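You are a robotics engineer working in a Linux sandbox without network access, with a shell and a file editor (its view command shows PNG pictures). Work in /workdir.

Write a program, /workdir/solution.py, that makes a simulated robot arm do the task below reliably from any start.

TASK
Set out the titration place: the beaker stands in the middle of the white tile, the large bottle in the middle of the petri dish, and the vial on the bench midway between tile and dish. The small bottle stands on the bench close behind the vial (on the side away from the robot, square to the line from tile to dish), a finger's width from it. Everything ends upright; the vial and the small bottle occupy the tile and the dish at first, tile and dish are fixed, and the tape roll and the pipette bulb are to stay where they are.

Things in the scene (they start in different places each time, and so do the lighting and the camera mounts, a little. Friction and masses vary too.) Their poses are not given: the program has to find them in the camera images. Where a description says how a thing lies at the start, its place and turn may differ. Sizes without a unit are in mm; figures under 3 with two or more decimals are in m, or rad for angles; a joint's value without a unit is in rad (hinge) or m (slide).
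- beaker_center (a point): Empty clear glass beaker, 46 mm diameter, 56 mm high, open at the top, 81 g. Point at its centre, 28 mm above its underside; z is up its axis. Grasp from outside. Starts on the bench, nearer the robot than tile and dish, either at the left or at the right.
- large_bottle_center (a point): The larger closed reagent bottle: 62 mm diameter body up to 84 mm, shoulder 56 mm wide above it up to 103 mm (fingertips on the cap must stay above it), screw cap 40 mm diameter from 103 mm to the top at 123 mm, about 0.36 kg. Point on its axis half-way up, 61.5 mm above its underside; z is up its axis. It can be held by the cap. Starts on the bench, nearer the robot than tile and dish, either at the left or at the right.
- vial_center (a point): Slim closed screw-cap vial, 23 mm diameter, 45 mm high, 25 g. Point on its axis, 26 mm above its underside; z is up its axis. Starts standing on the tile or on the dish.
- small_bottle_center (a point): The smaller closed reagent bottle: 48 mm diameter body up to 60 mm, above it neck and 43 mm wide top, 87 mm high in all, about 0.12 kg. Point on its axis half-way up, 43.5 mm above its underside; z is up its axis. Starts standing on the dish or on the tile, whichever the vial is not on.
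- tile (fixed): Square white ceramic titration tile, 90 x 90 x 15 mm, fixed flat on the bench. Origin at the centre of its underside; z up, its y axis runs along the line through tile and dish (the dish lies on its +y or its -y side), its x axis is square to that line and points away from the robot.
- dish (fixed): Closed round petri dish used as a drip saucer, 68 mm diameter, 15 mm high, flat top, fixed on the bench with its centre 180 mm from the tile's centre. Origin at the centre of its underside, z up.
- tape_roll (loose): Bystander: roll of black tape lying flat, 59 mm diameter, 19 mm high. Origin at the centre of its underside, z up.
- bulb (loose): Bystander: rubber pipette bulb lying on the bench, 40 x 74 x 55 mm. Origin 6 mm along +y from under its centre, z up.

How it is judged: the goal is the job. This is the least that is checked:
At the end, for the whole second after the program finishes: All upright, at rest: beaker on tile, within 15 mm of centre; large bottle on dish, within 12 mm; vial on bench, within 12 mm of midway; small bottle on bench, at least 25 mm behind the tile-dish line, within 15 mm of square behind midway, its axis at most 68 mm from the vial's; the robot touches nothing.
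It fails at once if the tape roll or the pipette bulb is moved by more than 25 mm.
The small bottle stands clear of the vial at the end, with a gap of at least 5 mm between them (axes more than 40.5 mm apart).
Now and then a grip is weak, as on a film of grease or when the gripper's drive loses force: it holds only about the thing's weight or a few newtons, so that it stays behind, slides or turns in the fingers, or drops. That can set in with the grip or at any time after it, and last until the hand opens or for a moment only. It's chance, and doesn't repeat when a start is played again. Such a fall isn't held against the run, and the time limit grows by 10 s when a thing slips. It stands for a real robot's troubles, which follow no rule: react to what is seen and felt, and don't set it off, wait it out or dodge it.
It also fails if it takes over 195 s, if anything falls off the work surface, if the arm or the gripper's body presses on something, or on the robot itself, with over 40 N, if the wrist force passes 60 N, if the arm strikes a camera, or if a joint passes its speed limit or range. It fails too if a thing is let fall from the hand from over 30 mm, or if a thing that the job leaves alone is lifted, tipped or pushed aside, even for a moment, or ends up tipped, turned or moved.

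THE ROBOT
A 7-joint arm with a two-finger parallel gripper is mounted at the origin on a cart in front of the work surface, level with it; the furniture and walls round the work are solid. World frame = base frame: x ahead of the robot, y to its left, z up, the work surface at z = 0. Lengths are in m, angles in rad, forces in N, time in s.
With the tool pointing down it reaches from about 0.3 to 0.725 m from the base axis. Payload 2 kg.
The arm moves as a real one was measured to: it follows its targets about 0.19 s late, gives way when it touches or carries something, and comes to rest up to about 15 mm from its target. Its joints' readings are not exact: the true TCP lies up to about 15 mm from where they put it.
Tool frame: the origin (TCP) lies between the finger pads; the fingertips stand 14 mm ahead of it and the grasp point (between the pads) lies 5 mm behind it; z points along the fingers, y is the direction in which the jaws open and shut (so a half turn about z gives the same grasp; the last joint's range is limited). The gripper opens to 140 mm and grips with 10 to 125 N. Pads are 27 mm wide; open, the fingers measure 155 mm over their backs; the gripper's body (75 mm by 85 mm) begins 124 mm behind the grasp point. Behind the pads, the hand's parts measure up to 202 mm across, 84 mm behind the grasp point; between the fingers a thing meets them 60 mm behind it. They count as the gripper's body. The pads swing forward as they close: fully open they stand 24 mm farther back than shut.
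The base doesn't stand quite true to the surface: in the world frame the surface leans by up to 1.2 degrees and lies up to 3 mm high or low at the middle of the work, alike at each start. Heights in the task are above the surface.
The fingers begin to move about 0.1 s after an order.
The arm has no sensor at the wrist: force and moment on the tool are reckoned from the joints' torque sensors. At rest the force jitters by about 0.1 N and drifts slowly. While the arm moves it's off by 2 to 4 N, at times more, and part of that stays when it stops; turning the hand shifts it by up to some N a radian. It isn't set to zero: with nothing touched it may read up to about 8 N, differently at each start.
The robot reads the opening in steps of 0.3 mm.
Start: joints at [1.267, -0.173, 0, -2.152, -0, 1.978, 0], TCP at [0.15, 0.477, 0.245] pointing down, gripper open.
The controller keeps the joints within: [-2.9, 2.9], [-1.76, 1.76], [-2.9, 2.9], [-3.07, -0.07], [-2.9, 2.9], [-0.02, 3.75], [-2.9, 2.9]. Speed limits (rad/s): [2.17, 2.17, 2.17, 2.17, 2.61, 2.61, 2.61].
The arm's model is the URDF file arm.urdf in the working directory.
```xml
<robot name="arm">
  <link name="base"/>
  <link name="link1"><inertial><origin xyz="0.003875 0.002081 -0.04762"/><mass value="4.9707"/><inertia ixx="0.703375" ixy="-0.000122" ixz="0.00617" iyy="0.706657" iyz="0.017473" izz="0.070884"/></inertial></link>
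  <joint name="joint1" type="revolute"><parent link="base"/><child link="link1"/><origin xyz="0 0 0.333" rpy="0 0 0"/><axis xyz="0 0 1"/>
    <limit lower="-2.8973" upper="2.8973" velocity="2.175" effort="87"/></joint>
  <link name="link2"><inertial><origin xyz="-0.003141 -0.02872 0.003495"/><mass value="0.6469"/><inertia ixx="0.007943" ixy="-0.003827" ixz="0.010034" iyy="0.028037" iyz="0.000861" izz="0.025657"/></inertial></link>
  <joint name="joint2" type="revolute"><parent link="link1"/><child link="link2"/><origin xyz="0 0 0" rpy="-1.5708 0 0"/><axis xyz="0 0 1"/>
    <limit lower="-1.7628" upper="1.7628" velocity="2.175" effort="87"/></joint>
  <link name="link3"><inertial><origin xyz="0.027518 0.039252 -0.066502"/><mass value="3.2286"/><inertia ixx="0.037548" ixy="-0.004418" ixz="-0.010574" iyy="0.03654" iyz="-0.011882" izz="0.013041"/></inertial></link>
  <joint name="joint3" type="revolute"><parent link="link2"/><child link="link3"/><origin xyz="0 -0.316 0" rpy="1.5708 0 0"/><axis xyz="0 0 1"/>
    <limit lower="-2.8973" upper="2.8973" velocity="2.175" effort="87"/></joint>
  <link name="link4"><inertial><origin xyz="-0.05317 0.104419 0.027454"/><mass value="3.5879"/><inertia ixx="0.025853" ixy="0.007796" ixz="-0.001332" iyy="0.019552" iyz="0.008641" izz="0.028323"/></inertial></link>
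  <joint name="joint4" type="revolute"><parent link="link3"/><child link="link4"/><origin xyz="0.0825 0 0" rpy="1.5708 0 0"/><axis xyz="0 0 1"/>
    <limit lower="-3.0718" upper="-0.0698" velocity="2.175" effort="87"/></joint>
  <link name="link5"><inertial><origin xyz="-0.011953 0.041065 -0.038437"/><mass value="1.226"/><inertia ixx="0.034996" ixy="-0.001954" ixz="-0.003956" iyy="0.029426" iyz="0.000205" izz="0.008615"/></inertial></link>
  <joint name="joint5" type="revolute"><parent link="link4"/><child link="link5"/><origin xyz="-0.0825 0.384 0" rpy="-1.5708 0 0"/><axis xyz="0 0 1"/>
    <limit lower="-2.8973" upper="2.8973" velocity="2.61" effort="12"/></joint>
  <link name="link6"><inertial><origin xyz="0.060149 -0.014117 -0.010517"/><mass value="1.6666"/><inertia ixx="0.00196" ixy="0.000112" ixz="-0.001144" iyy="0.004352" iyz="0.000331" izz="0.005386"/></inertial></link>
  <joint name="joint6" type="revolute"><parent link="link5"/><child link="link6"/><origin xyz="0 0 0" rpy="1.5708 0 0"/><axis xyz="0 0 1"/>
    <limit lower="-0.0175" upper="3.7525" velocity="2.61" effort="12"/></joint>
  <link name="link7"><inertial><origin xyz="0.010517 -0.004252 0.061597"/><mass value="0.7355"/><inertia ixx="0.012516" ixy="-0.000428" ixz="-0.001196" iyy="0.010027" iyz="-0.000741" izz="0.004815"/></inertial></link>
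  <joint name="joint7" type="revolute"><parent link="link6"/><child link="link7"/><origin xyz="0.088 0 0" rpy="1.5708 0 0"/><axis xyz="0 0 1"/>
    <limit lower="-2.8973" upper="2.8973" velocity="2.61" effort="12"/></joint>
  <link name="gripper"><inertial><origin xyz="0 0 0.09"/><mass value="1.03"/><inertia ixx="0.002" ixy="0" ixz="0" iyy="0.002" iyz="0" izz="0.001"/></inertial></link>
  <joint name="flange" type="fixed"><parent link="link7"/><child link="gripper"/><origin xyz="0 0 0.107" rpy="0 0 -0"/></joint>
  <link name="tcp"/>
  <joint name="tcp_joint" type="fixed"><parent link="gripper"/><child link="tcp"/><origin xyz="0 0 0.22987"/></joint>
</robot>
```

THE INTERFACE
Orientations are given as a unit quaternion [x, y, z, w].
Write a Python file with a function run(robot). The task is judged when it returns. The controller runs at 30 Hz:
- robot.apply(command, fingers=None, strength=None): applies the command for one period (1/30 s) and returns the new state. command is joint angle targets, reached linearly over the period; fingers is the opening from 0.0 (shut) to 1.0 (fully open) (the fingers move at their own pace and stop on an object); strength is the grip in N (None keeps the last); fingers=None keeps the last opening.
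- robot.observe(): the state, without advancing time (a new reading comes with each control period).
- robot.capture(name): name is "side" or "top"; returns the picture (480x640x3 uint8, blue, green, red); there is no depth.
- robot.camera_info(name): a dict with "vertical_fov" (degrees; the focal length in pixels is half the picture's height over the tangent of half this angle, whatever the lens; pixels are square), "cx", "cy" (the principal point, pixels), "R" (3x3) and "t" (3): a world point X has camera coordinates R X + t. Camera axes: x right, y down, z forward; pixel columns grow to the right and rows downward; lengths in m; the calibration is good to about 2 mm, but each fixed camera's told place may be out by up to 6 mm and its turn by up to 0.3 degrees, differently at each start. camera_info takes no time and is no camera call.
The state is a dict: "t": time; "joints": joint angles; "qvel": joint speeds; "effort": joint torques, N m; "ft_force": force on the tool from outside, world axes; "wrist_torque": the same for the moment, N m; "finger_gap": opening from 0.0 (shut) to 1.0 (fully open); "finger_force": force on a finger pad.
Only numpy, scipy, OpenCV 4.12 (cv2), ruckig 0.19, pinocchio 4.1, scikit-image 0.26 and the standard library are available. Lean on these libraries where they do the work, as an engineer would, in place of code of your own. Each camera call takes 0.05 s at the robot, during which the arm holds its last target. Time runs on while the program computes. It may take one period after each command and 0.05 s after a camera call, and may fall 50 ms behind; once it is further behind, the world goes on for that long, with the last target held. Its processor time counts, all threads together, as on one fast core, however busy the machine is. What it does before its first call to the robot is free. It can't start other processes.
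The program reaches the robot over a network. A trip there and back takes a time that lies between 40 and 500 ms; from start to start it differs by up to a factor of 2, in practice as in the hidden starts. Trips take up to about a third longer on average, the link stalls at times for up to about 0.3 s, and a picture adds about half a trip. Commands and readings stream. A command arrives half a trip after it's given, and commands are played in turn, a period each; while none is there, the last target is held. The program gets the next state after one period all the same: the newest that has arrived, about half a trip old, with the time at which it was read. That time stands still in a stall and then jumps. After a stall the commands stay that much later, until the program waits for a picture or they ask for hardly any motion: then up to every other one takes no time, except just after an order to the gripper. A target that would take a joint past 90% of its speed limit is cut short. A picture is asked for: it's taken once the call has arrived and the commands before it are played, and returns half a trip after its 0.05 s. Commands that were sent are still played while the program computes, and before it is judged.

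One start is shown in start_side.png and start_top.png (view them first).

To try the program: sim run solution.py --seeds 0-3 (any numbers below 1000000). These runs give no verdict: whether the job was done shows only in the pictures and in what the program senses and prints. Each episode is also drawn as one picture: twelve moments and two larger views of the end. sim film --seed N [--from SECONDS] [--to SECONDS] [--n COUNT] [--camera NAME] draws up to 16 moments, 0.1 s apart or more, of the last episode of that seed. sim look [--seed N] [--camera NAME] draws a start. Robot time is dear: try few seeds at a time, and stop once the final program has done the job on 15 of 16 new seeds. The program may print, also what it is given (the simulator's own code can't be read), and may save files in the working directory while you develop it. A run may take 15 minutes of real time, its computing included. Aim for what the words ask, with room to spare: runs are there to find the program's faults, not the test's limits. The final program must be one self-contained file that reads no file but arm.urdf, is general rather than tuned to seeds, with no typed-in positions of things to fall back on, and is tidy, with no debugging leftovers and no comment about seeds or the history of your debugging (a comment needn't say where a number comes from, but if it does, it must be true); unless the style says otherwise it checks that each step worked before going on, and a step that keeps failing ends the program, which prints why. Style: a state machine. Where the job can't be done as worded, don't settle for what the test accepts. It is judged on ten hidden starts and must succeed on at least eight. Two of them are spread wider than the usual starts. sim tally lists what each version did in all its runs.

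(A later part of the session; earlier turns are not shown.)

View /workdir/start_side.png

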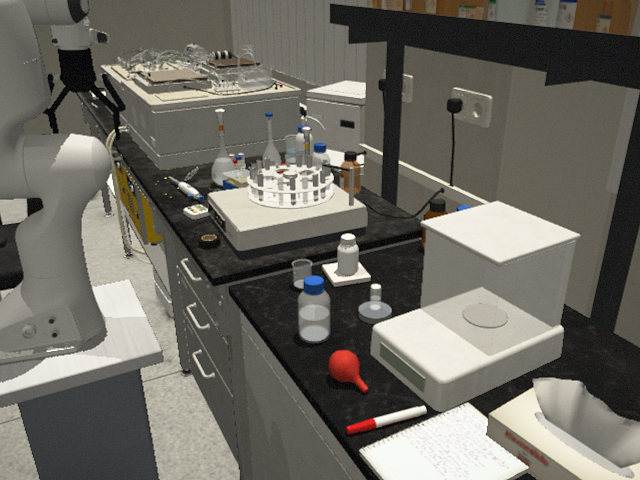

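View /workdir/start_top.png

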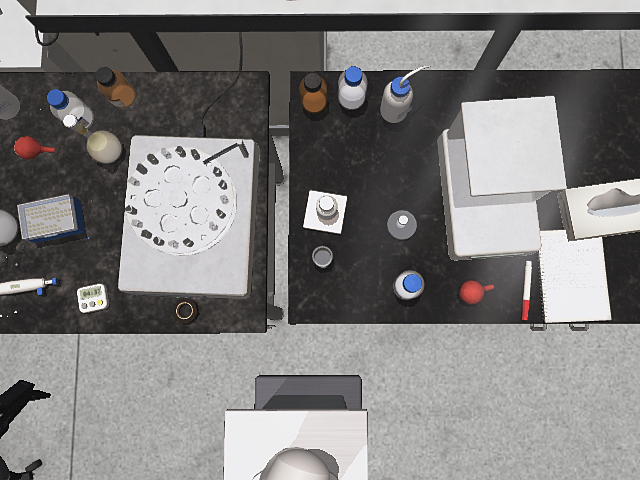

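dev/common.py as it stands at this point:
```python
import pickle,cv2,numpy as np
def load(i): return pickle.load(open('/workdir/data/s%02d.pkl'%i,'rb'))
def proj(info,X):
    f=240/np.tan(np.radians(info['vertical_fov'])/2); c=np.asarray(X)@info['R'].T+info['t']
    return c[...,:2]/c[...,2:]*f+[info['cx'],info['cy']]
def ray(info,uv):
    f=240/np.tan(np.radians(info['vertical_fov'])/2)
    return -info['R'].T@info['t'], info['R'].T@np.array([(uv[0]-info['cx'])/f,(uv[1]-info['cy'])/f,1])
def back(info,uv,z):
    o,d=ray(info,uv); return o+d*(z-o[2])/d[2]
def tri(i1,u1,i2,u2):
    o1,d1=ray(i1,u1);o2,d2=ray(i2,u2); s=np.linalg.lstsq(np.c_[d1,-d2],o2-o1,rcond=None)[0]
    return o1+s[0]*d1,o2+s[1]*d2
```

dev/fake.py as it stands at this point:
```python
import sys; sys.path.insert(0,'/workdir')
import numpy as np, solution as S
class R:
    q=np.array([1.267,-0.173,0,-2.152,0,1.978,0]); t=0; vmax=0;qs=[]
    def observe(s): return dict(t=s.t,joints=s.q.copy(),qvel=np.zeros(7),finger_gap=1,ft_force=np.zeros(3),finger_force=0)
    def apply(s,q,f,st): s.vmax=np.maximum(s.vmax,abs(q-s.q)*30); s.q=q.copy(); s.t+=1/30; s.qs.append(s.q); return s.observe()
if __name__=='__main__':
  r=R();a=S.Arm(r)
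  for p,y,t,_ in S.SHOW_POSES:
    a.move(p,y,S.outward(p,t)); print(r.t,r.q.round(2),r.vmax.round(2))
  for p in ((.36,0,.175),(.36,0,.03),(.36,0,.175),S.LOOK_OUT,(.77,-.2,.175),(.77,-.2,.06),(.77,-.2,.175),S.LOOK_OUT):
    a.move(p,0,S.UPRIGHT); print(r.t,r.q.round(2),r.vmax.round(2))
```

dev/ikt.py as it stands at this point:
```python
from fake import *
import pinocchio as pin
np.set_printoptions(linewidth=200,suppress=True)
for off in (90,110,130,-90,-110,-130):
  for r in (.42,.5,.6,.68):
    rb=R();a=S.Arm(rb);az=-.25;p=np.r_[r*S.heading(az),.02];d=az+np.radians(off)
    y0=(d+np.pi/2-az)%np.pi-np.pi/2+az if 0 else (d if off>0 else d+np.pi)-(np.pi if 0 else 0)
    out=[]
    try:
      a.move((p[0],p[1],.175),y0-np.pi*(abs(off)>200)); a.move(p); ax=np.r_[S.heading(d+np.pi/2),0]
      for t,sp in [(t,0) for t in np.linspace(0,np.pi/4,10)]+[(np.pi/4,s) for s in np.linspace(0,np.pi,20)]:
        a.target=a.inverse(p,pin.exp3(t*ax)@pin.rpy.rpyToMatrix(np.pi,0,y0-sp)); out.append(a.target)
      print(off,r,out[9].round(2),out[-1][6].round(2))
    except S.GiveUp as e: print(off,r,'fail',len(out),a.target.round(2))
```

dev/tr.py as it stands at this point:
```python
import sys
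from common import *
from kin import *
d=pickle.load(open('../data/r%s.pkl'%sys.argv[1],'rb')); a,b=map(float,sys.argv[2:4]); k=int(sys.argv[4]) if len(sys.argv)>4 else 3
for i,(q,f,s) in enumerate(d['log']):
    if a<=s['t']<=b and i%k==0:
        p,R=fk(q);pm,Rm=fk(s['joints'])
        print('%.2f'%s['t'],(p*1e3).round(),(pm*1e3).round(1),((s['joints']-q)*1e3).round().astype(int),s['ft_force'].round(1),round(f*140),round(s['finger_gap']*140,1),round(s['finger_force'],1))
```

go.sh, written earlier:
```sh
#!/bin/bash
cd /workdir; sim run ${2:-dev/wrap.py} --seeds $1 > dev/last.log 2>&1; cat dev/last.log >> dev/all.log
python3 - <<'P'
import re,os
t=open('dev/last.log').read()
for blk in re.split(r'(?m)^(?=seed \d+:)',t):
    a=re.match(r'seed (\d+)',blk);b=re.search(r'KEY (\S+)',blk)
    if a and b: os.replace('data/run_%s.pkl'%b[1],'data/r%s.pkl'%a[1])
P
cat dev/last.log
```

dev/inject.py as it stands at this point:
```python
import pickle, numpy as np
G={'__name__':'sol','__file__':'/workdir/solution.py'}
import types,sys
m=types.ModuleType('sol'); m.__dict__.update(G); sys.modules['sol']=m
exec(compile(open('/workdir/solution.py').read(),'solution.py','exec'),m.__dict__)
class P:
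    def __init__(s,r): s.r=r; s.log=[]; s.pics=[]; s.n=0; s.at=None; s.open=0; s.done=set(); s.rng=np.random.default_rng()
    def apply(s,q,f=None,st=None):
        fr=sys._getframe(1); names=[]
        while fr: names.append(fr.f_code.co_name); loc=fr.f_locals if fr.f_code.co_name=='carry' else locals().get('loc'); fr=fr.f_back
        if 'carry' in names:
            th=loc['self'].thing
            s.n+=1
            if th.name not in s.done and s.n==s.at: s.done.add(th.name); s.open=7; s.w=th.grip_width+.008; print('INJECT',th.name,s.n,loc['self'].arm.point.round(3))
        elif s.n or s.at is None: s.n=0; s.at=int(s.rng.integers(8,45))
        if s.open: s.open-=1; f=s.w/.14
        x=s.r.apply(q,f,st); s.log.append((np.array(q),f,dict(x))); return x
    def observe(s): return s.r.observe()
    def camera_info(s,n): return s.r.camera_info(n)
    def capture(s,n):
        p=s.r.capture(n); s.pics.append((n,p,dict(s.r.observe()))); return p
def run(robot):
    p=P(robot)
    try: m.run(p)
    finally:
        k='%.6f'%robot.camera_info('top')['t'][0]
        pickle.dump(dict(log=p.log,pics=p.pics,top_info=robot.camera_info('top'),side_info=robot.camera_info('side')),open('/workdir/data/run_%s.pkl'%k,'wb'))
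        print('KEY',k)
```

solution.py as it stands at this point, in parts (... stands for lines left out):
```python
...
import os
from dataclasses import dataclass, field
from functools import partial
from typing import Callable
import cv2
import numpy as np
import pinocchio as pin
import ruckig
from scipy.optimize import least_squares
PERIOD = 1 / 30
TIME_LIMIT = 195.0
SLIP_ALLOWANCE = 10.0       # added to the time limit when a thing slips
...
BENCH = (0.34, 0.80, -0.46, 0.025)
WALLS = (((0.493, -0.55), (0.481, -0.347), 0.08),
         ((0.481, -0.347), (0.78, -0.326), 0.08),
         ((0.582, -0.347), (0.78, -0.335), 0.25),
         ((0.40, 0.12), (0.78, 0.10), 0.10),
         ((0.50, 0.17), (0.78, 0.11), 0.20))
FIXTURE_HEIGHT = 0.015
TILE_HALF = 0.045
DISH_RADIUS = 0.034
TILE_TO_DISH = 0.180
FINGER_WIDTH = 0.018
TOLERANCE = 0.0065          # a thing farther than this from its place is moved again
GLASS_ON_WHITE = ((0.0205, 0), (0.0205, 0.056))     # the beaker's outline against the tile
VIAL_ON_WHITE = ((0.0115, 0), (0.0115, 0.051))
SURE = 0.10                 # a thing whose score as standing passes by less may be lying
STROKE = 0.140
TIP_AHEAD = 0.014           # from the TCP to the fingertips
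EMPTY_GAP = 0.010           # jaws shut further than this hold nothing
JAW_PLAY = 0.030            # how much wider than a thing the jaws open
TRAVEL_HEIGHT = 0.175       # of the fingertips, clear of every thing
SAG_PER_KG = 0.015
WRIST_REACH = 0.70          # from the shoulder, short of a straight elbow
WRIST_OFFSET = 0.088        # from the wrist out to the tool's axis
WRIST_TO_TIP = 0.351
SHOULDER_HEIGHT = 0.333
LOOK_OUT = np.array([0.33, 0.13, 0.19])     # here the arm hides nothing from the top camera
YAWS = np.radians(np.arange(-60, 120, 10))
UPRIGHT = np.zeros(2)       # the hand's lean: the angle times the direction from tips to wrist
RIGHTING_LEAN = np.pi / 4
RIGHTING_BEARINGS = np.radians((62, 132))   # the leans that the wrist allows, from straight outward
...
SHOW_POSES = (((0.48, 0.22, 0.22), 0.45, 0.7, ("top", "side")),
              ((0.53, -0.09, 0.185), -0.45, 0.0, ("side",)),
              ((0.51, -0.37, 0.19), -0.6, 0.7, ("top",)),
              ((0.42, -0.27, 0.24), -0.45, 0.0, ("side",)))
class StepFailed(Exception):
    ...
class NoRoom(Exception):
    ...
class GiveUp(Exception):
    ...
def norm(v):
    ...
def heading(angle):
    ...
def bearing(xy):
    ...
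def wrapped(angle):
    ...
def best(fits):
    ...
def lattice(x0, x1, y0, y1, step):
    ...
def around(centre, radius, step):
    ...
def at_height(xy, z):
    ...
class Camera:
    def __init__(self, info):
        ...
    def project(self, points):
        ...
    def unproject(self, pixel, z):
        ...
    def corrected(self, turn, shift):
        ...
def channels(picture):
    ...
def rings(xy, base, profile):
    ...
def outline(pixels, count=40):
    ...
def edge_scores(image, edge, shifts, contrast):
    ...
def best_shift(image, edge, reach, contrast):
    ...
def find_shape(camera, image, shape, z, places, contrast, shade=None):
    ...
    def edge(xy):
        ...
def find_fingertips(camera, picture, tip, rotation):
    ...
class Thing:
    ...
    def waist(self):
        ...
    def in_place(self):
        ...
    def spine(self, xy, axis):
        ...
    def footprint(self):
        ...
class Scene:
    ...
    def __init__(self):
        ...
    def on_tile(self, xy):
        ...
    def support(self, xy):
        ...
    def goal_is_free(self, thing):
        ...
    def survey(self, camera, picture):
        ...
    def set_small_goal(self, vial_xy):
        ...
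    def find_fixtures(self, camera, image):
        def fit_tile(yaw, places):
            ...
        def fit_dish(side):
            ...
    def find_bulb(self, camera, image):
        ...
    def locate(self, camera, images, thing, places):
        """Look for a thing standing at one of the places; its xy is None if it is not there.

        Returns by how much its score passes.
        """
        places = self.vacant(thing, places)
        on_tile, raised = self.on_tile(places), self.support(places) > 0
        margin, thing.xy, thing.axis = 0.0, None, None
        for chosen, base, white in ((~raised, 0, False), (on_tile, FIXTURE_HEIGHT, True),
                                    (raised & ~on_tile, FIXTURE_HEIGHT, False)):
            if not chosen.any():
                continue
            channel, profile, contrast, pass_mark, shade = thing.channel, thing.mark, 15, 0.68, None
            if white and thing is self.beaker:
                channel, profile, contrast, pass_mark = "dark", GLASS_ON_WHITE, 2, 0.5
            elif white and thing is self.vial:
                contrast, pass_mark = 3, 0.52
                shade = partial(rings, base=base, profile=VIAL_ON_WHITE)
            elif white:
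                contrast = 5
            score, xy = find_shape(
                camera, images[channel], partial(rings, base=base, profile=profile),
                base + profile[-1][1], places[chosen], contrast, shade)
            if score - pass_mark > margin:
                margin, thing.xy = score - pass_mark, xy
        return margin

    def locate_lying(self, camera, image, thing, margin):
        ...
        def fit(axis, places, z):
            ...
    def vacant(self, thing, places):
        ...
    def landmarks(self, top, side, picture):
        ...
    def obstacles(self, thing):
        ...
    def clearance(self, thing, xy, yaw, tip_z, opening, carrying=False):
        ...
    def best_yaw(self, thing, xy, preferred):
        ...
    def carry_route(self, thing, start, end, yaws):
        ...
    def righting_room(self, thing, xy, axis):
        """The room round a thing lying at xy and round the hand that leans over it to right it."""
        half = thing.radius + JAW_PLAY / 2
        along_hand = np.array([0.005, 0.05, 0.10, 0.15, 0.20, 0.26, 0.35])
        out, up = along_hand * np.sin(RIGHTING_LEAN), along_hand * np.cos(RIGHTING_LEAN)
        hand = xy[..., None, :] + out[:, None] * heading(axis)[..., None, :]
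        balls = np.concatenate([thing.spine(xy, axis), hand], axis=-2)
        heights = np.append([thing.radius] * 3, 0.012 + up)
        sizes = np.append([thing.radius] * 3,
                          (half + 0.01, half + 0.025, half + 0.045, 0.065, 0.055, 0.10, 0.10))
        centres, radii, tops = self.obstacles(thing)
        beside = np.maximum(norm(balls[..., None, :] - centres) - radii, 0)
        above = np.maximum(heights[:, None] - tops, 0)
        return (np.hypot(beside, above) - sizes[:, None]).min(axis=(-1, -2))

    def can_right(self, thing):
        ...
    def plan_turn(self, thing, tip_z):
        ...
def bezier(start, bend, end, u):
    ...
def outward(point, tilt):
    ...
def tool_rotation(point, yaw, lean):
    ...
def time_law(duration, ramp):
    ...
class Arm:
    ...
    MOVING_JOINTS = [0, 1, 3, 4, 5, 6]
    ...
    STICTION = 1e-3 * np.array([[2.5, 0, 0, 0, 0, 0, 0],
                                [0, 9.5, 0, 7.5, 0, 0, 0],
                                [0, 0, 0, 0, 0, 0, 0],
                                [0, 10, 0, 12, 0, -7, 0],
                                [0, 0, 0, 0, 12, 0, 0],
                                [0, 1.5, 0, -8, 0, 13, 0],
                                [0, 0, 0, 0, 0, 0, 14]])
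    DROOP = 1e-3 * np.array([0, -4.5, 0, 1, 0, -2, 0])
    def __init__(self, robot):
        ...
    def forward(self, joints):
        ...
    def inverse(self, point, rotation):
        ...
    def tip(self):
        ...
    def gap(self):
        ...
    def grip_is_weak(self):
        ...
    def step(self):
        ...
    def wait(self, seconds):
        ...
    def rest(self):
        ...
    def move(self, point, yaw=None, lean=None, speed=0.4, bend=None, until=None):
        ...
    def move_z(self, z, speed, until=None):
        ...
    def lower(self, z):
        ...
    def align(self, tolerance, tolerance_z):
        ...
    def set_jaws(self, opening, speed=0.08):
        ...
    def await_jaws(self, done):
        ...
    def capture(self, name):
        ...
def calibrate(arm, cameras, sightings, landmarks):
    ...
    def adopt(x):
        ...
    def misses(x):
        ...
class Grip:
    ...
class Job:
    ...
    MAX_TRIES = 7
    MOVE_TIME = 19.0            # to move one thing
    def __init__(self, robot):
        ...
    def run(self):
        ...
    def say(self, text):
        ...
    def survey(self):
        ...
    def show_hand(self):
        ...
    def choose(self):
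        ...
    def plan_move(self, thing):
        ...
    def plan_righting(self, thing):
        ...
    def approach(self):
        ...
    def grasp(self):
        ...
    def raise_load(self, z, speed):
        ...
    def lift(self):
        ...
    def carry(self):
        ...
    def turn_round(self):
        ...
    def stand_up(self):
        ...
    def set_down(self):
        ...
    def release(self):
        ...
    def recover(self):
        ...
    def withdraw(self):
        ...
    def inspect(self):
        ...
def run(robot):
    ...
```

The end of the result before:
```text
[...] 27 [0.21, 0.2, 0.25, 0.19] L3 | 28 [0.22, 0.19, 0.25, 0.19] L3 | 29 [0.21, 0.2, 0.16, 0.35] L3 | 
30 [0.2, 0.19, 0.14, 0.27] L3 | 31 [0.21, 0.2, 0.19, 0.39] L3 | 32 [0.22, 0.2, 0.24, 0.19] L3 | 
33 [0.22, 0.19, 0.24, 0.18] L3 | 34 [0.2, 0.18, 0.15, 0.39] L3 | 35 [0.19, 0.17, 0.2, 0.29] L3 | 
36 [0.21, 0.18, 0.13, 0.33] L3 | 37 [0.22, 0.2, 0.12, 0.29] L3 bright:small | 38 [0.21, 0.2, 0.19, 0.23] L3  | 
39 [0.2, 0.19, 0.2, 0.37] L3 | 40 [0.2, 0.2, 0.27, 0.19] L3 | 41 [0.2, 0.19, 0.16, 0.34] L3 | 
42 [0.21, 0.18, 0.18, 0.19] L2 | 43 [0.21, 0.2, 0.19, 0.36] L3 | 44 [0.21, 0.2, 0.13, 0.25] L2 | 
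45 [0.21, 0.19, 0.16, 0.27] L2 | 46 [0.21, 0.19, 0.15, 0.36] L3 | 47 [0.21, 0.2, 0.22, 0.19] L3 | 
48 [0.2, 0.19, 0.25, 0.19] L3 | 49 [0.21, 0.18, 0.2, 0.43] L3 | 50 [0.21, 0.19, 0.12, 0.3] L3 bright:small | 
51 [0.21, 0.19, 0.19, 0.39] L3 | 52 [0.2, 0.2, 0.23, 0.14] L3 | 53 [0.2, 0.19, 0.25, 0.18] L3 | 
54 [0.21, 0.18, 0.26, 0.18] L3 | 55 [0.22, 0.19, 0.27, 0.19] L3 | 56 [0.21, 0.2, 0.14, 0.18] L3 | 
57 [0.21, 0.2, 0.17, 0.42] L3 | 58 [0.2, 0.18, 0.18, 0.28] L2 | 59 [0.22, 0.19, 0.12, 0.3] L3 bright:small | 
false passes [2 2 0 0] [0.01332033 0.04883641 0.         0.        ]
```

```bash
cd /workdir; sed -i "s/if th.name not in s.done and/if th.name in open('\/workdir\/dev\/cfg.json').read() and th.name not in s.done and/" dev/inject.py; echo 'small bottle, beaker' > dev/cfg.json; dev/go.sh 20 dev/inject.py; echo 'vial, large bottle' > dev/cfg.json; dev/go.sh 41 dev/inject.py
```

```text
seed 20: ran (70.43 s, 2.92 s of it while the program computed)
  peaks (forces smoothed over 0.04 s; joint_speed as a share of its limit): {'wrist_N': 8.62, 'joint_speed': 0.68}
  printed:
    [ 14.6 s] calibrated on 5 sightings of the fingertips
    [ 31.9 s] from their places: vial 1.2 mm, small bottle 103.8 mm, large bottle 225.0 mm, beaker 229.0 mm
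    INJECT small bottle 11 [ 0.563 -0.116  0.108]
    [ 42.0 s] carry: the small bottle slipped out of the fingers
    [ 45.1 s] from their places: vial 1.2 mm, small bottle 109.6 mm (fallen), large bottle 225.0 mm, beaker 229.0 mm
    [ 45.1 s] laying the fallen small bottle where it can be stood up
    [ 66.0 s] from their places: vial 1.2 mm, small bottle 43.8 mm (fallen), large bottle 225.0 mm, beaker 229.0 mm
    [ 66.0 s] standing the fallen small bottle up
    [ 68.6 s] giving up: [ 0.624 -0.176  0.176] is out of the arm's reach
    KEY -0.087926
seed 20 drawn, picture: /workdir/pics/film_90_20.png
1 run
seed 41: ran (73.83 s, 6.89 s of it while the program computed)
  peaks (forces smoothed over 0.04 s; joint_speed as a share of its limit): {'wrist_N': 10.35, 'joint_speed': 0.58}
  printed:
    [ 14.3 s] calibrated on 5 sightings of the fingertips
    INJECT vial 39 [ 0.614 -0.16   0.066]
    [ 25.6 s] set_down: the vial slipped out of the fingers
    [ 29.0 s] from their places: vial 0.8 mm, small bottle 107.5 mm, large bottle 99.5 mm, beaker 214.6 mm
    [ 47.7 s] from their places: vial 0.8 mm, small bottle 2.0 mm, large bottle 99.5 mm, beaker 214.6 mm
    INJECT large bottle 13 [ 0.539 -0.075  0.144]
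    [ 57.6 s] carry: the large bottle slipped out of the fingers
    [ 60.3 s] inspect: the large bottle is nowhere to be seen
    [ 62.4 s] inspect: the large bottle is nowhere to be seen
    [ 64.7 s] inspect: the large bottle is nowhere to be seen
    [ 66.9 s] inspect: the large bottle is nowhere to be seen
    [ 69.2 s] inspect: the large bottle is nowhere to be seen
    [ 71.4 s] inspect: the large bottle is nowhere to be seen
    [ 71.4 s] giving up: steps keep failing, last: the large bottle is nowhere to be seen
    KEY -0.079505
seed 41 drawn, picture: /workdir/pics/film_91_41.png
1 run
```

```bash
cd /workdir/dev; python3 - <<'E'
from common import *
L=[]
for s in (20,41):
    d=pickle.load(open('../data/r%d.pkl'%s,'rb')); L.append(cv2.resize(d['pics'][-1][1][130:330,260:460],None,fx=4,fy=4,interpolation=cv2.INTER_NEAREST)); print(d['log'][-1][0].round(2))
cv2.imwrite('z.png',np.hstack(L))
E
```

View /workdir/dev/z.png

```text
[ 0.02  1.14 -0.   -0.42 -0.6   1.07 -0.93]
[ 0.37 -0.64 -0.   -2.65 -0.01  2.04 -0.14]
```

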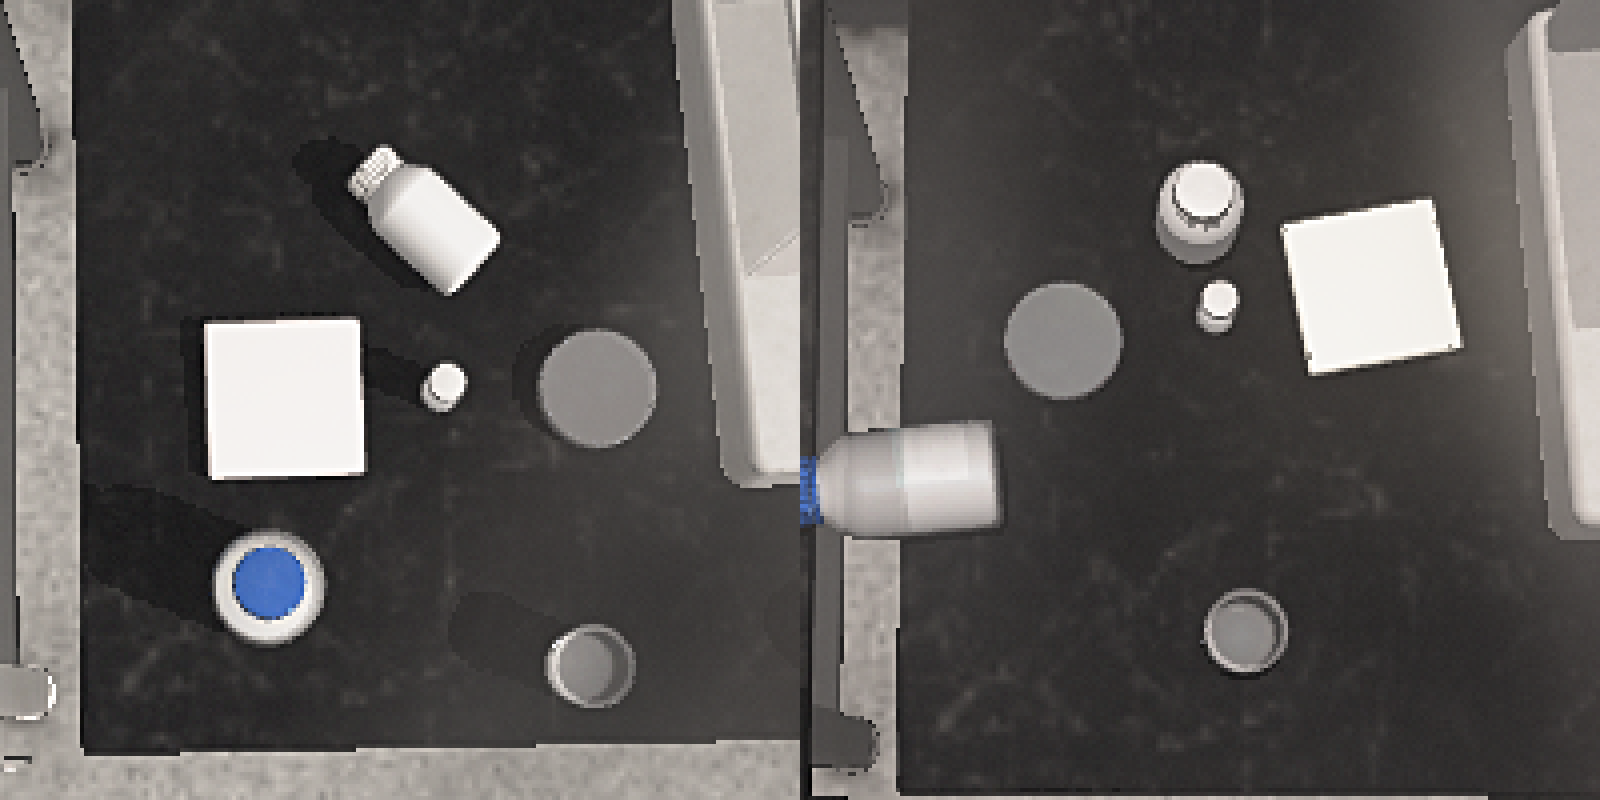

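```bash
cd /workdir; python3 - <<'E'
s=open('solution.py').read()
def rep(a,b):
    global s
    assert s.count(a)==1,(a,s.count(a)); s=s.replace(a,b)
rep('''        return (np.hypot(beside, above) - sizes[:, None]).min(axis=(-1, -2))
''','''        room = (np.hypot(beside, above) - sizes[:, None]).min(axis=(-1, -2))
        return np.where(norm(hand[..., -1, :]) < WRIST_REACH + 0.03, room, -np.inf)
''')
rep('''        """The room round a thing lying at xy and round the hand that leans over it to right it."""''','''        """The room round a thing lying at xy and round the hand that leans over it to right it.

        There is none where the wrist would be out of reach.
        """''')
rep("0.20, 0.26, 0.35])","0.20, 0.26, WRIST_TO_TIP])")
open('solution.py','w').write(s)
E
cd dev; cat > ikt.py <<'E'
from fake import *
bad=n=0
for az in (-.6,-.05):
 for off in (54,62,80,100,120,132,140):
  for r in (.412,.46,.52,.58,.64,.688):
   for z in (.013,):
    xy=r*S.heading(az); d=az+np.radians(off)
    if S.norm(xy+.248*S.heading(d))>.73: continue
    rb=R();a=S.Arm(rb);n+=1
    try:
      a.move(S.LOOK_OUT,0); a.move(np.r_[xy,.175],d,np.pi/4*S.heading(d)); a.move_z(z,.3); a.move_z(.07,.3); a.move(a.point,d-np.pi); a.move_z(z,.3); a.move_z(.175,.3); a.move(S.LOOK_OUT,np.clip(a.yaw,-1.05,1.92),S.UPRIGHT)
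    except S.GiveUp as e: bad+=1; print(az,off,r,e,a.target.round(2))
print(n,bad)
E
python3 ikt.py; cd ..; echo 'small bottle' > dev/cfg.json; sed -i 's/s.at=int(s.rng.integers(8,45))/s.at=int(s.rng.integers(10,14))/' dev/inject.py; dev/go.sh 20 dev/inject.py
```

```text
70 0
seed 20: ran (133.28 s, 9.61 s of it while the program computed)
  peaks (forces smoothed over 0.04 s; joint_speed as a share of its limit): {'wrist_N': 8.52, 'joint_speed': 0.55}
  printed:
    [ 14.6 s] calibrated on 5 sightings of the fingertips
    [ 31.9 s] from their places: vial 1.3 mm, small bottle 103.8 mm, large bottle 225.1 mm, beaker 229.2 mm
    INJECT small bottle 12 [ 0.566 -0.118  0.108]
    [ 42.1 s] carry: the small bottle slipped out of the fingers
    [ 45.2 s] from their places: vial 1.3 mm, small bottle 144.0 mm (fallen), large bottle 225.1 mm, beaker 229.2 mm
    [ 45.2 s] there is no room to stand the fallen small bottle up
    [ 64.6 s] from their places: vial 1.3 mm, small bottle 144.6 mm (fallen), large bottle 2.0 mm, beaker 229.2 mm
    [ 64.6 s] laying the fallen small bottle where it can be stood up
    [ 91.9 s] from their places: vial 1.3 mm, small bottle 178.1 mm (fallen), large bottle 2.0 mm, beaker 229.2 mm
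    [ 91.9 s] standing the fallen small bottle up
    [113.5 s] inspect: the small bottle is nowhere to be seen
    [116.4 s] inspect: the small bottle is nowhere to be seen
    [119.3 s] inspect: the small bottle is nowhere to be seen
    [122.1 s] inspect: the small bottle is nowhere to be seen
    [124.9 s] inspect: the small bottle is nowhere to be seen
    [128.0 s] inspect: the small bottle is nowhere to be seen
    [130.8 s] inspect: the small bottle is nowhere to be seen
    [130.8 s] giving up: steps keep failing, last: the small bottle is nowhere to be seen
    KEY -0.087926
seed 20 drawn, picture: /workdir/pics/film_92_20.png
1 run
```

```bash
cd /workdir/dev; python3 - <<'E'
from common import *
d=pickle.load(open('../data/r20.pkl','rb'))
cv2.imwrite('z.png',np.hstack([cv2.resize(d['pics'][k][1][130:330,270:470],None,fx=3,fy=3,interpolation=cv2.INTER_NEAREST) for k in (9,10,11)]))
E
python3 tr.py 20 96 111 9; cd ..; sim film --seed 20 --from 97 --to 112 --n 16 --camera side
```

View /workdir/dev/z.png

```text
96.19 [ 434. -160.   85.] [ 424.3 -159.7   84.4] [ 13 -15  -5 -15  34 -15 -26] [-2.2 -1.8 -3.8] 78 77.9 0.0
96.54 [ 434. -160.   83.] [ 426.1 -159.8   85. ] [ 14 -18  -5 -12  39 -16 -33] [-2.2 -1.6 -4.6] 78 77.9 0.0
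96.76 [ 434. -160.   68.] [ 426.1 -159.7   85. ] [ 17 -67  -5 -22  83 -24 -89] [-2.2 -1.6 -4.6] 78 77.9 0.0
97.11 [ 434. -160.   52.] [ 426.6 -159.8   84.5] [  19 -117   -5  -35  121  -29 -139] [-1.7 -1.7 -4.7] 78 77.9 0.0
97.39 [ 433. -160.   37.] [ 425.1 -159.8   73.3] [  18 -137   -5  -48  126  -26 -149] [ 0.2 -1.7 -2.7] 78 77.9 0.0
97.72 [ 433. -160.   29.] [ 424.6 -160.    56.1] [  16 -107   -5  -43   98  -20 -113] [-0.2 -1.7 -3.8] 78 77.9 0.0
98.03 [ 433. -160.   29.] [ 424.7 -160.1   40.9] [ 14 -53  -5 -28  54 -16 -56] [ 0.1 -2.  -3.5] 78 77.9 0.0
98.26 [ 433. -160.   29.] [ 424.7 -160.2   32.5] [ 14 -23  -5 -18  36 -15 -30] [ 0.2 -1.6 -3.8] 78 77.9 0.0
98.62 [ 433. -160.   27.] [ 425.9 -160.2   31. ] [ 14 -18  -5 -13  37 -15 -30] [-0.1 -2.  -3.9] 78 77.9 0.0
98.89 [ 433. -160.   26.] [ 426.  -160.2   31. ] [ 14 -22  -5 -14  40 -15 -34] [-0.1 -2.1 -3.7] 78 77.9 0.0
99.23 [ 433. -160.   26.] [ 426.1 -160.2   30.7] [ 14 -21  -5 -14  37 -15 -31] [ 0.4 -2.3 -3.7] 78 77.9 0.0
99.47 [ 433. -160.   26.] [ 425.7 -160.2   29.4] [ 14 -17  -5 -13  34 -15 -27] [ 0.7 -1.7 -3.3] 72 77.9 0.0
99.78 [ 433. -160.   26.] [ 425.9 -160.2   29.2] [ 14 -16  -5 -13  34 -15 -27] [ 0.5 -1.8 -3.4] 48 77.9 0.0
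100.14 [ 433. -160.   26.] [ 425.9 -160.2   29.2] [ 14 -16  -5 -13  34 -15 -27] [ 0.3 -1.7 -3.3] 0 67.3 0.0
100.42 [ 433. -160.   26.] [ 426.4 -160.2   29.5] [ 14 -16  -5 -12  33 -15 -27] [-0.7 -1.9 -2.2] 0 45.9 40.1
100.72 [ 420. -159.   30.] [ 426.5 -160.3   29.5] [ 13  23  -5  22  -1 -17  15] [-0.6 -1.2 -2.6] 0 45.9 40.1
101.04 [ 417. -158.   47.] [ 426.5 -160.3   29.5] [ 11  92  -5  48 -51 -13  80] [-0.5 -1.2 -2.5] 0 45.9 40.1
101.33 [ 421. -163.   70.] [ 426.1 -160.1   29.5] [   7  153   -5   54 -104   10  148] [ 0.9 -2.3 -2.6] 0 45.9 40.1
101.61 [ 421. -162.   73.] [ 422.3 -158.4   35. ] [  6 133  -5  39 -93  16 130] [ 1.1 -2.9 -8. ] 0 45.9 40.0
101.92 [ 421. -162.   73.] [ 428.3 -158.4   55.3] [  5  72  -5  32 -45  16  63] [-0.4 -2.6 -8.7] 0 45.9 40.0
102.12 [ 421. -162.   73.] [ 429.  -158.1   62.9] [  4  46  -5  24 -30  16  40] [-1.6 -1.6 -8.2] 0 45.9 40.0
102.53 [ 421. -162.   73.] [ 427.  -158.    63.2] [  4  40  -5  18 -29  16 -12] [-0.6 -1.7 -7.7] 0 45.9 40.0
102.84 [ 421. -162.   73.] [ 427.  -158.    63.2] [   4   40   -5   18  -29   16 -307] [-0.6 -1.8 -7.7] 0 45.9 40.0
103.03 [ 421. -162.   73.] [ 426.7 -158.1   63.2] [   4   39   -5   18  -27   16 -667] [-0.3 -1.9 -7.8] 0 45.9 40.0
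103.43 [ 421. -162.   73.] [ 426.2 -159.1   64. ] [   1   36   -5   18  -20   16 -759] [ 1.5 -2.8 -8. ] 0 45.9 40.0
103.73 [ 421. -162.   73.] [ 426.2 -159.1   64. ] [   1   36   -5   18  -20   16 -775] [ 3.   0.9 -7.1] 0 45.9 40.0
104.03 [ 421. -162.   73.] [ 426.2 -159.1   64. ] [   1   36   -5   18  -20   16 -785] [ 4.6 -0.5 -5.7] 0 45.9 40.0
104.33 [ 421. -162.   73.] [ 426.3 -159.1   64.1] [   1   36   -5   18  -20   16 -775] [ 6.5 -0.5 -5.2] 0 45.9 40.0
104.62 [ 421. -162.   73.] [ 426.3 -159.1   64.1] [   1   36   -5   18  -20   16 -785] [ 8.6 -0.8 -3.9] 0 45.9 40.0
104.92 [ 421. -162.   73.] [ 426.3 -159.1   64.1] [   1   36   -5   18  -20   16 -790] [ 8.4 -1.3 -3. ] 0 45.9 40.1
105.21 [ 421. -162.   73.] [ 426.3 -159.1   64.1] [   1   36   -5   18  -20   16 -770] [ 9.6 -1.7 -1.1] 0 45.9 40.1
105.53 [ 421. -162.   73.] [ 426.3 -159.1   64.1] [   1   36   -5   18  -20   16 -403] [ 8.9 -7.  -0.1] 0 45.9 40.1
105.80 [ 421. -162.   73.] [ 426.3 -159.2   64.2] [   1   36   -5   18  -20   16 -113] [10.1 -6.9  2. ] 0 45.9 40.0
106.08 [ 421. -162.   73.] [ 426.3 -159.3   64.2] [  1  36  -5  18 -20  16 -14] [10.  -6.7  1.6] 0 45.9 40.0
106.35 [ 421. -162.   73.] [ 426.3 -159.3   64.2] [  1  36  -5  18 -20  16  -5] [10.5 -6.6  1.5] 0 45.9 40.0
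106.72 [ 433. -162.   70.] [ 426.3 -159.3   64.2] [  2   0  -5  -9  15  11 -18] [10.5 -6.7  1.5] 0 45.9 40.0
107.04 [ 436. -163.   58.] [ 426.3 -159.3   64.2] [  5 -48  -5 -29  47   6 -60] [10.5 -6.6  1.4] 0 45.9 40.0
107.34 [ 436. -162.   57.] [ 426.2 -159.3   64. ] [  5 -49  -5 -29  49   6 -61] [10.4 -6.9  1.7] 0 45.9 40.0
107.62 [ 436. -162.   57.] [ 426.2 -159.6   57.7] [  5 -26  -5 -21  36   6 -39] [10.3 -6.   2.8] 0 45.9 40.0
107.94 [ 436. -162.   57.] [ 426.4 -159.7   53.7] [  5 -10  -5 -14  32   6 -31] [ 9.5 -7.3  2.5] 0 45.9 40.0
108.22 [ 435. -161.   49.] [ 426.8 -159.7   53.9] [  6 -32  -5 -16  51  -2 -56] [ 9.2 -7.1  2.3] 0 45.9 40.0
108.50 [ 434. -160.   40.] [ 426.8 -159.7   53.9] [  7 -58  -5 -22  73  -7 -84] [ 9.2 -7.   2.4] 0 45.9 40.0
108.83 [ 434. -160.   40.] [ 425.5 -160.    49.1] [  7 -44  -5 -22  54  -7 -62] [ 9.1 -7.4  3.8] 0 45.9 40.0
109.14 [ 434. -160.   40.] [ 426.1 -160.5   45.1] [  7 -28  -4 -18  33  -9 -36] [ 6.3 -6.5  7.4] 0 45.9 40.2
109.42 [ 434. -160.   40.] [ 426.2 -160.5   45.1] [  7 -27  -4 -17  32  -9 -35] [ 6.3 -6.7  7.5] 59 45.9 40.2
109.74 [ 434. -160.   40.] [ 426.2 -160.5   45. ] [  7 -27  -4 -17  32  -9 -35] [ 6.3 -6.7  7.5] 78 45.9 40.2
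110.04 [ 434. -160.   40.] [ 425.4 -160.5   42.3] [  7 -19  -4 -15  32  -8 -33] [ 8.2 -7.4  4.3] 78 66.7 0.0
110.33 [ 420. -162.   70.] [ 425.7 -160.5   41.7] [  2 110  -4  42 -71  11  97] [ 8.2 -7.7  4.4] 78 77.9 0.0
110.56 [ 421. -161.  130.] [ 425.8 -160.5   41.7] [ -18  306   -4   70 -254   63  328] [ 8.  -7.6  4.4] 78 77.9 0.0
110.94 [ 426. -165.  190.] [ 426.  -160.8   52.2] [ -41  404   -4   33 -358  151  463] [ 7.3 -6.5 -0.6] 78 77.9 0.0
picture: /workdir/pics/part_2_20.png
```

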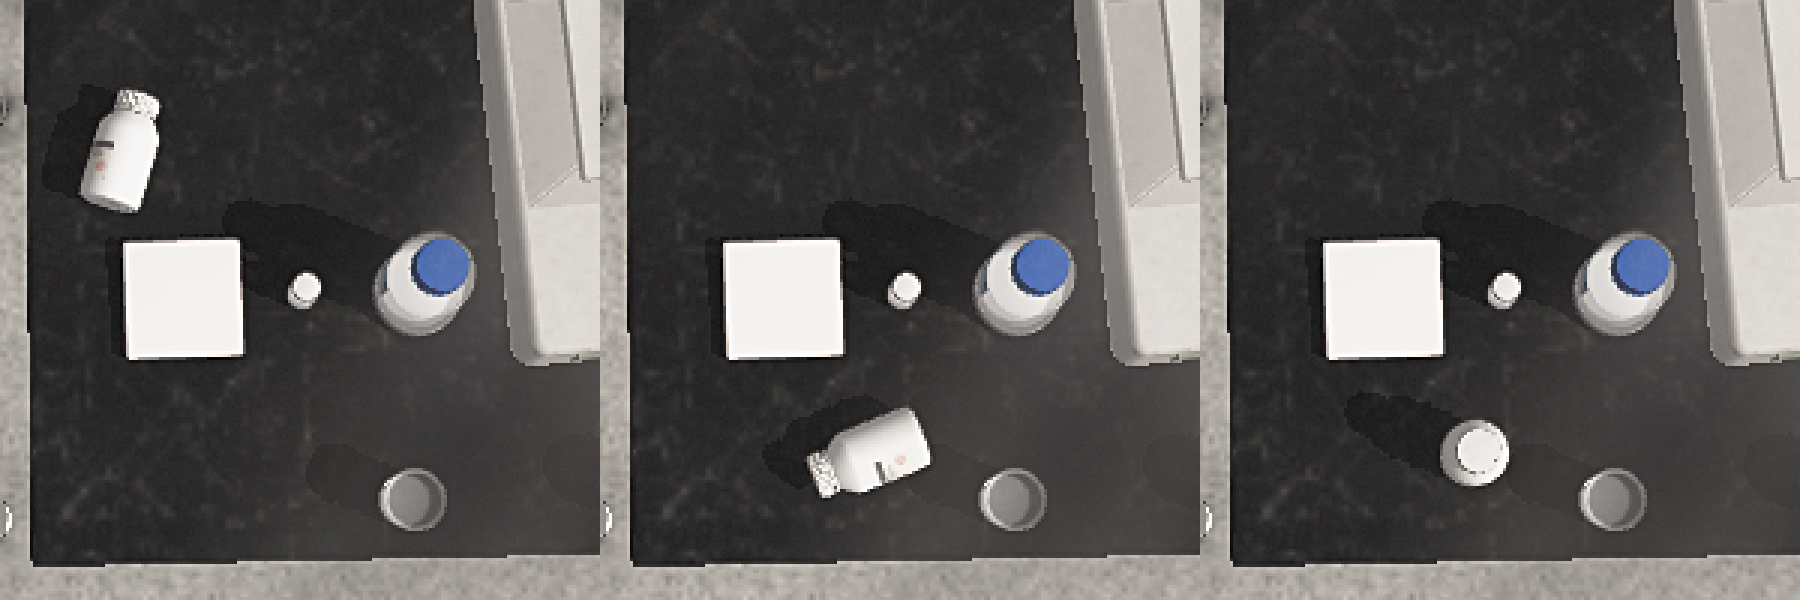

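```bash
cd /workdir/dev; python3 - <<'E'
import sys; sys.path.insert(0,'/workdir')
from common import *
import solution as S
SC=pickle.load(open('sc.pkl','rb'))
d=pickle.load(open('../data/r20.pkl','rb')); c=S.Camera(d['top_info']); im=S.channels(d['pics'][-1][1])['light']
for r in (.0145,.015):
 for con in (15,5,3):
  s=S.find_shape(c,im,lambda p:S.rings(p,0,((r,.087),)),.087,S.around(np.array([.42,-.16]),.03,.002),con)[0]; T=[];F=[]
  for i,sc in list(SC.items())[::2]:
    D=load(i);C=S.Camera(D['top_info']);I=S.channels(D['top'])['light'];xy=sc.small.xy
    T.append(S.find_shape(C,I,lambda p:S.rings(p,.015,((r,.087),)),.102,S.around(xy,.005,.001),con)[0])
    P=sc.vacant(sc.small,S.lattice(*S.BENCH,.002)); P=P[S.norm(P-xy)>.013]
    F.append(S.find_shape(C,I,lambda p:S.rings(p,.015,((r,.087),)),.102,P,con)[0])
  print(r,con,'nadir %.2f true min %.2f false max %.2f gapmin %.2f'%(s,min(T),max(F),min(np.array(T)-F)))
E
```

```text
0.0145 15 nadir 0.67 true min 0.69 false max 0.62 gapmin 0.14
0.0145 5 nadir 0.80 true min 0.80 false max 0.72 gapmin 0.16
0.0145 3 nadir 0.84 true min 0.84 false max 0.78 gapmin 0.10
0.015 15 nadir 0.66 true min 0.70 false max 0.61 gapmin 0.19
0.015 5 nadir 0.80 true min 0.81 false max 0.73 gapmin 0.15
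0.015 3 nadir 0.84 true min 0.85 false max 0.78 gapmin 0.12
```

```bash
cd /workdir; python3 - <<'E'
s=open('solution.py').read()
a="            elif white:\n"; assert s.count(a)==1
s=s.replace(a,"            elif thing is self.small:       # a white cap above a white shoulder\n")
open('solution.py','w').write(s)
E
cd dev; OMP_NUM_THREADS=1 python3 off2.py | sed 's/ bright:[a-z]* *//' | grep -E "FAIL|NOROOM|:|\[[a-z]"; cd ..; dev/go.sh 20 dev/inject.py; awk 'length>100{print FNR}' solution.py; grep -n DBG solution.py
```

```text
seed 20: ran (104.52 s, 2.63 s of it while the program computed)
  peaks (forces smoothed over 0.04 s; joint_speed as a share of its limit): {'wrist_N': 8.13, 'joint_speed': 0.55}
  printed:
    [ 14.6 s] calibrated on 5 sightings of the fingertips
    [ 31.9 s] from their places: vial 1.2 mm, small bottle 103.9 mm, large bottle 225.3 mm, beaker 229.2 mm
    INJECT small bottle 11 [ 0.563 -0.116  0.108]
    [ 42.1 s] carry: the small bottle slipped out of the fingers
    [ 45.2 s] from their places: vial 1.2 mm, small bottle 98.5 mm, large bottle 225.3 mm, beaker 229.2 mm
    [ 63.7 s] from their places: vial 1.2 mm, small bottle 3.8 mm, large bottle 225.3 mm, beaker 229.2 mm
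    [ 82.0 s] from their places: vial 1.2 mm, small bottle 3.8 mm, large bottle 1.3 mm, beaker 229.2 mm
    [102.9 s] from their places: vial 1.2 mm, small bottle 3.8 mm, large bottle 1.3 mm, beaker 0.7 mm
    [102.9 s] done: everything stands in its place
    KEY -0.087926
seed 20 drawn, picture: /workdir/pics/film_93_20.png
1 run
```

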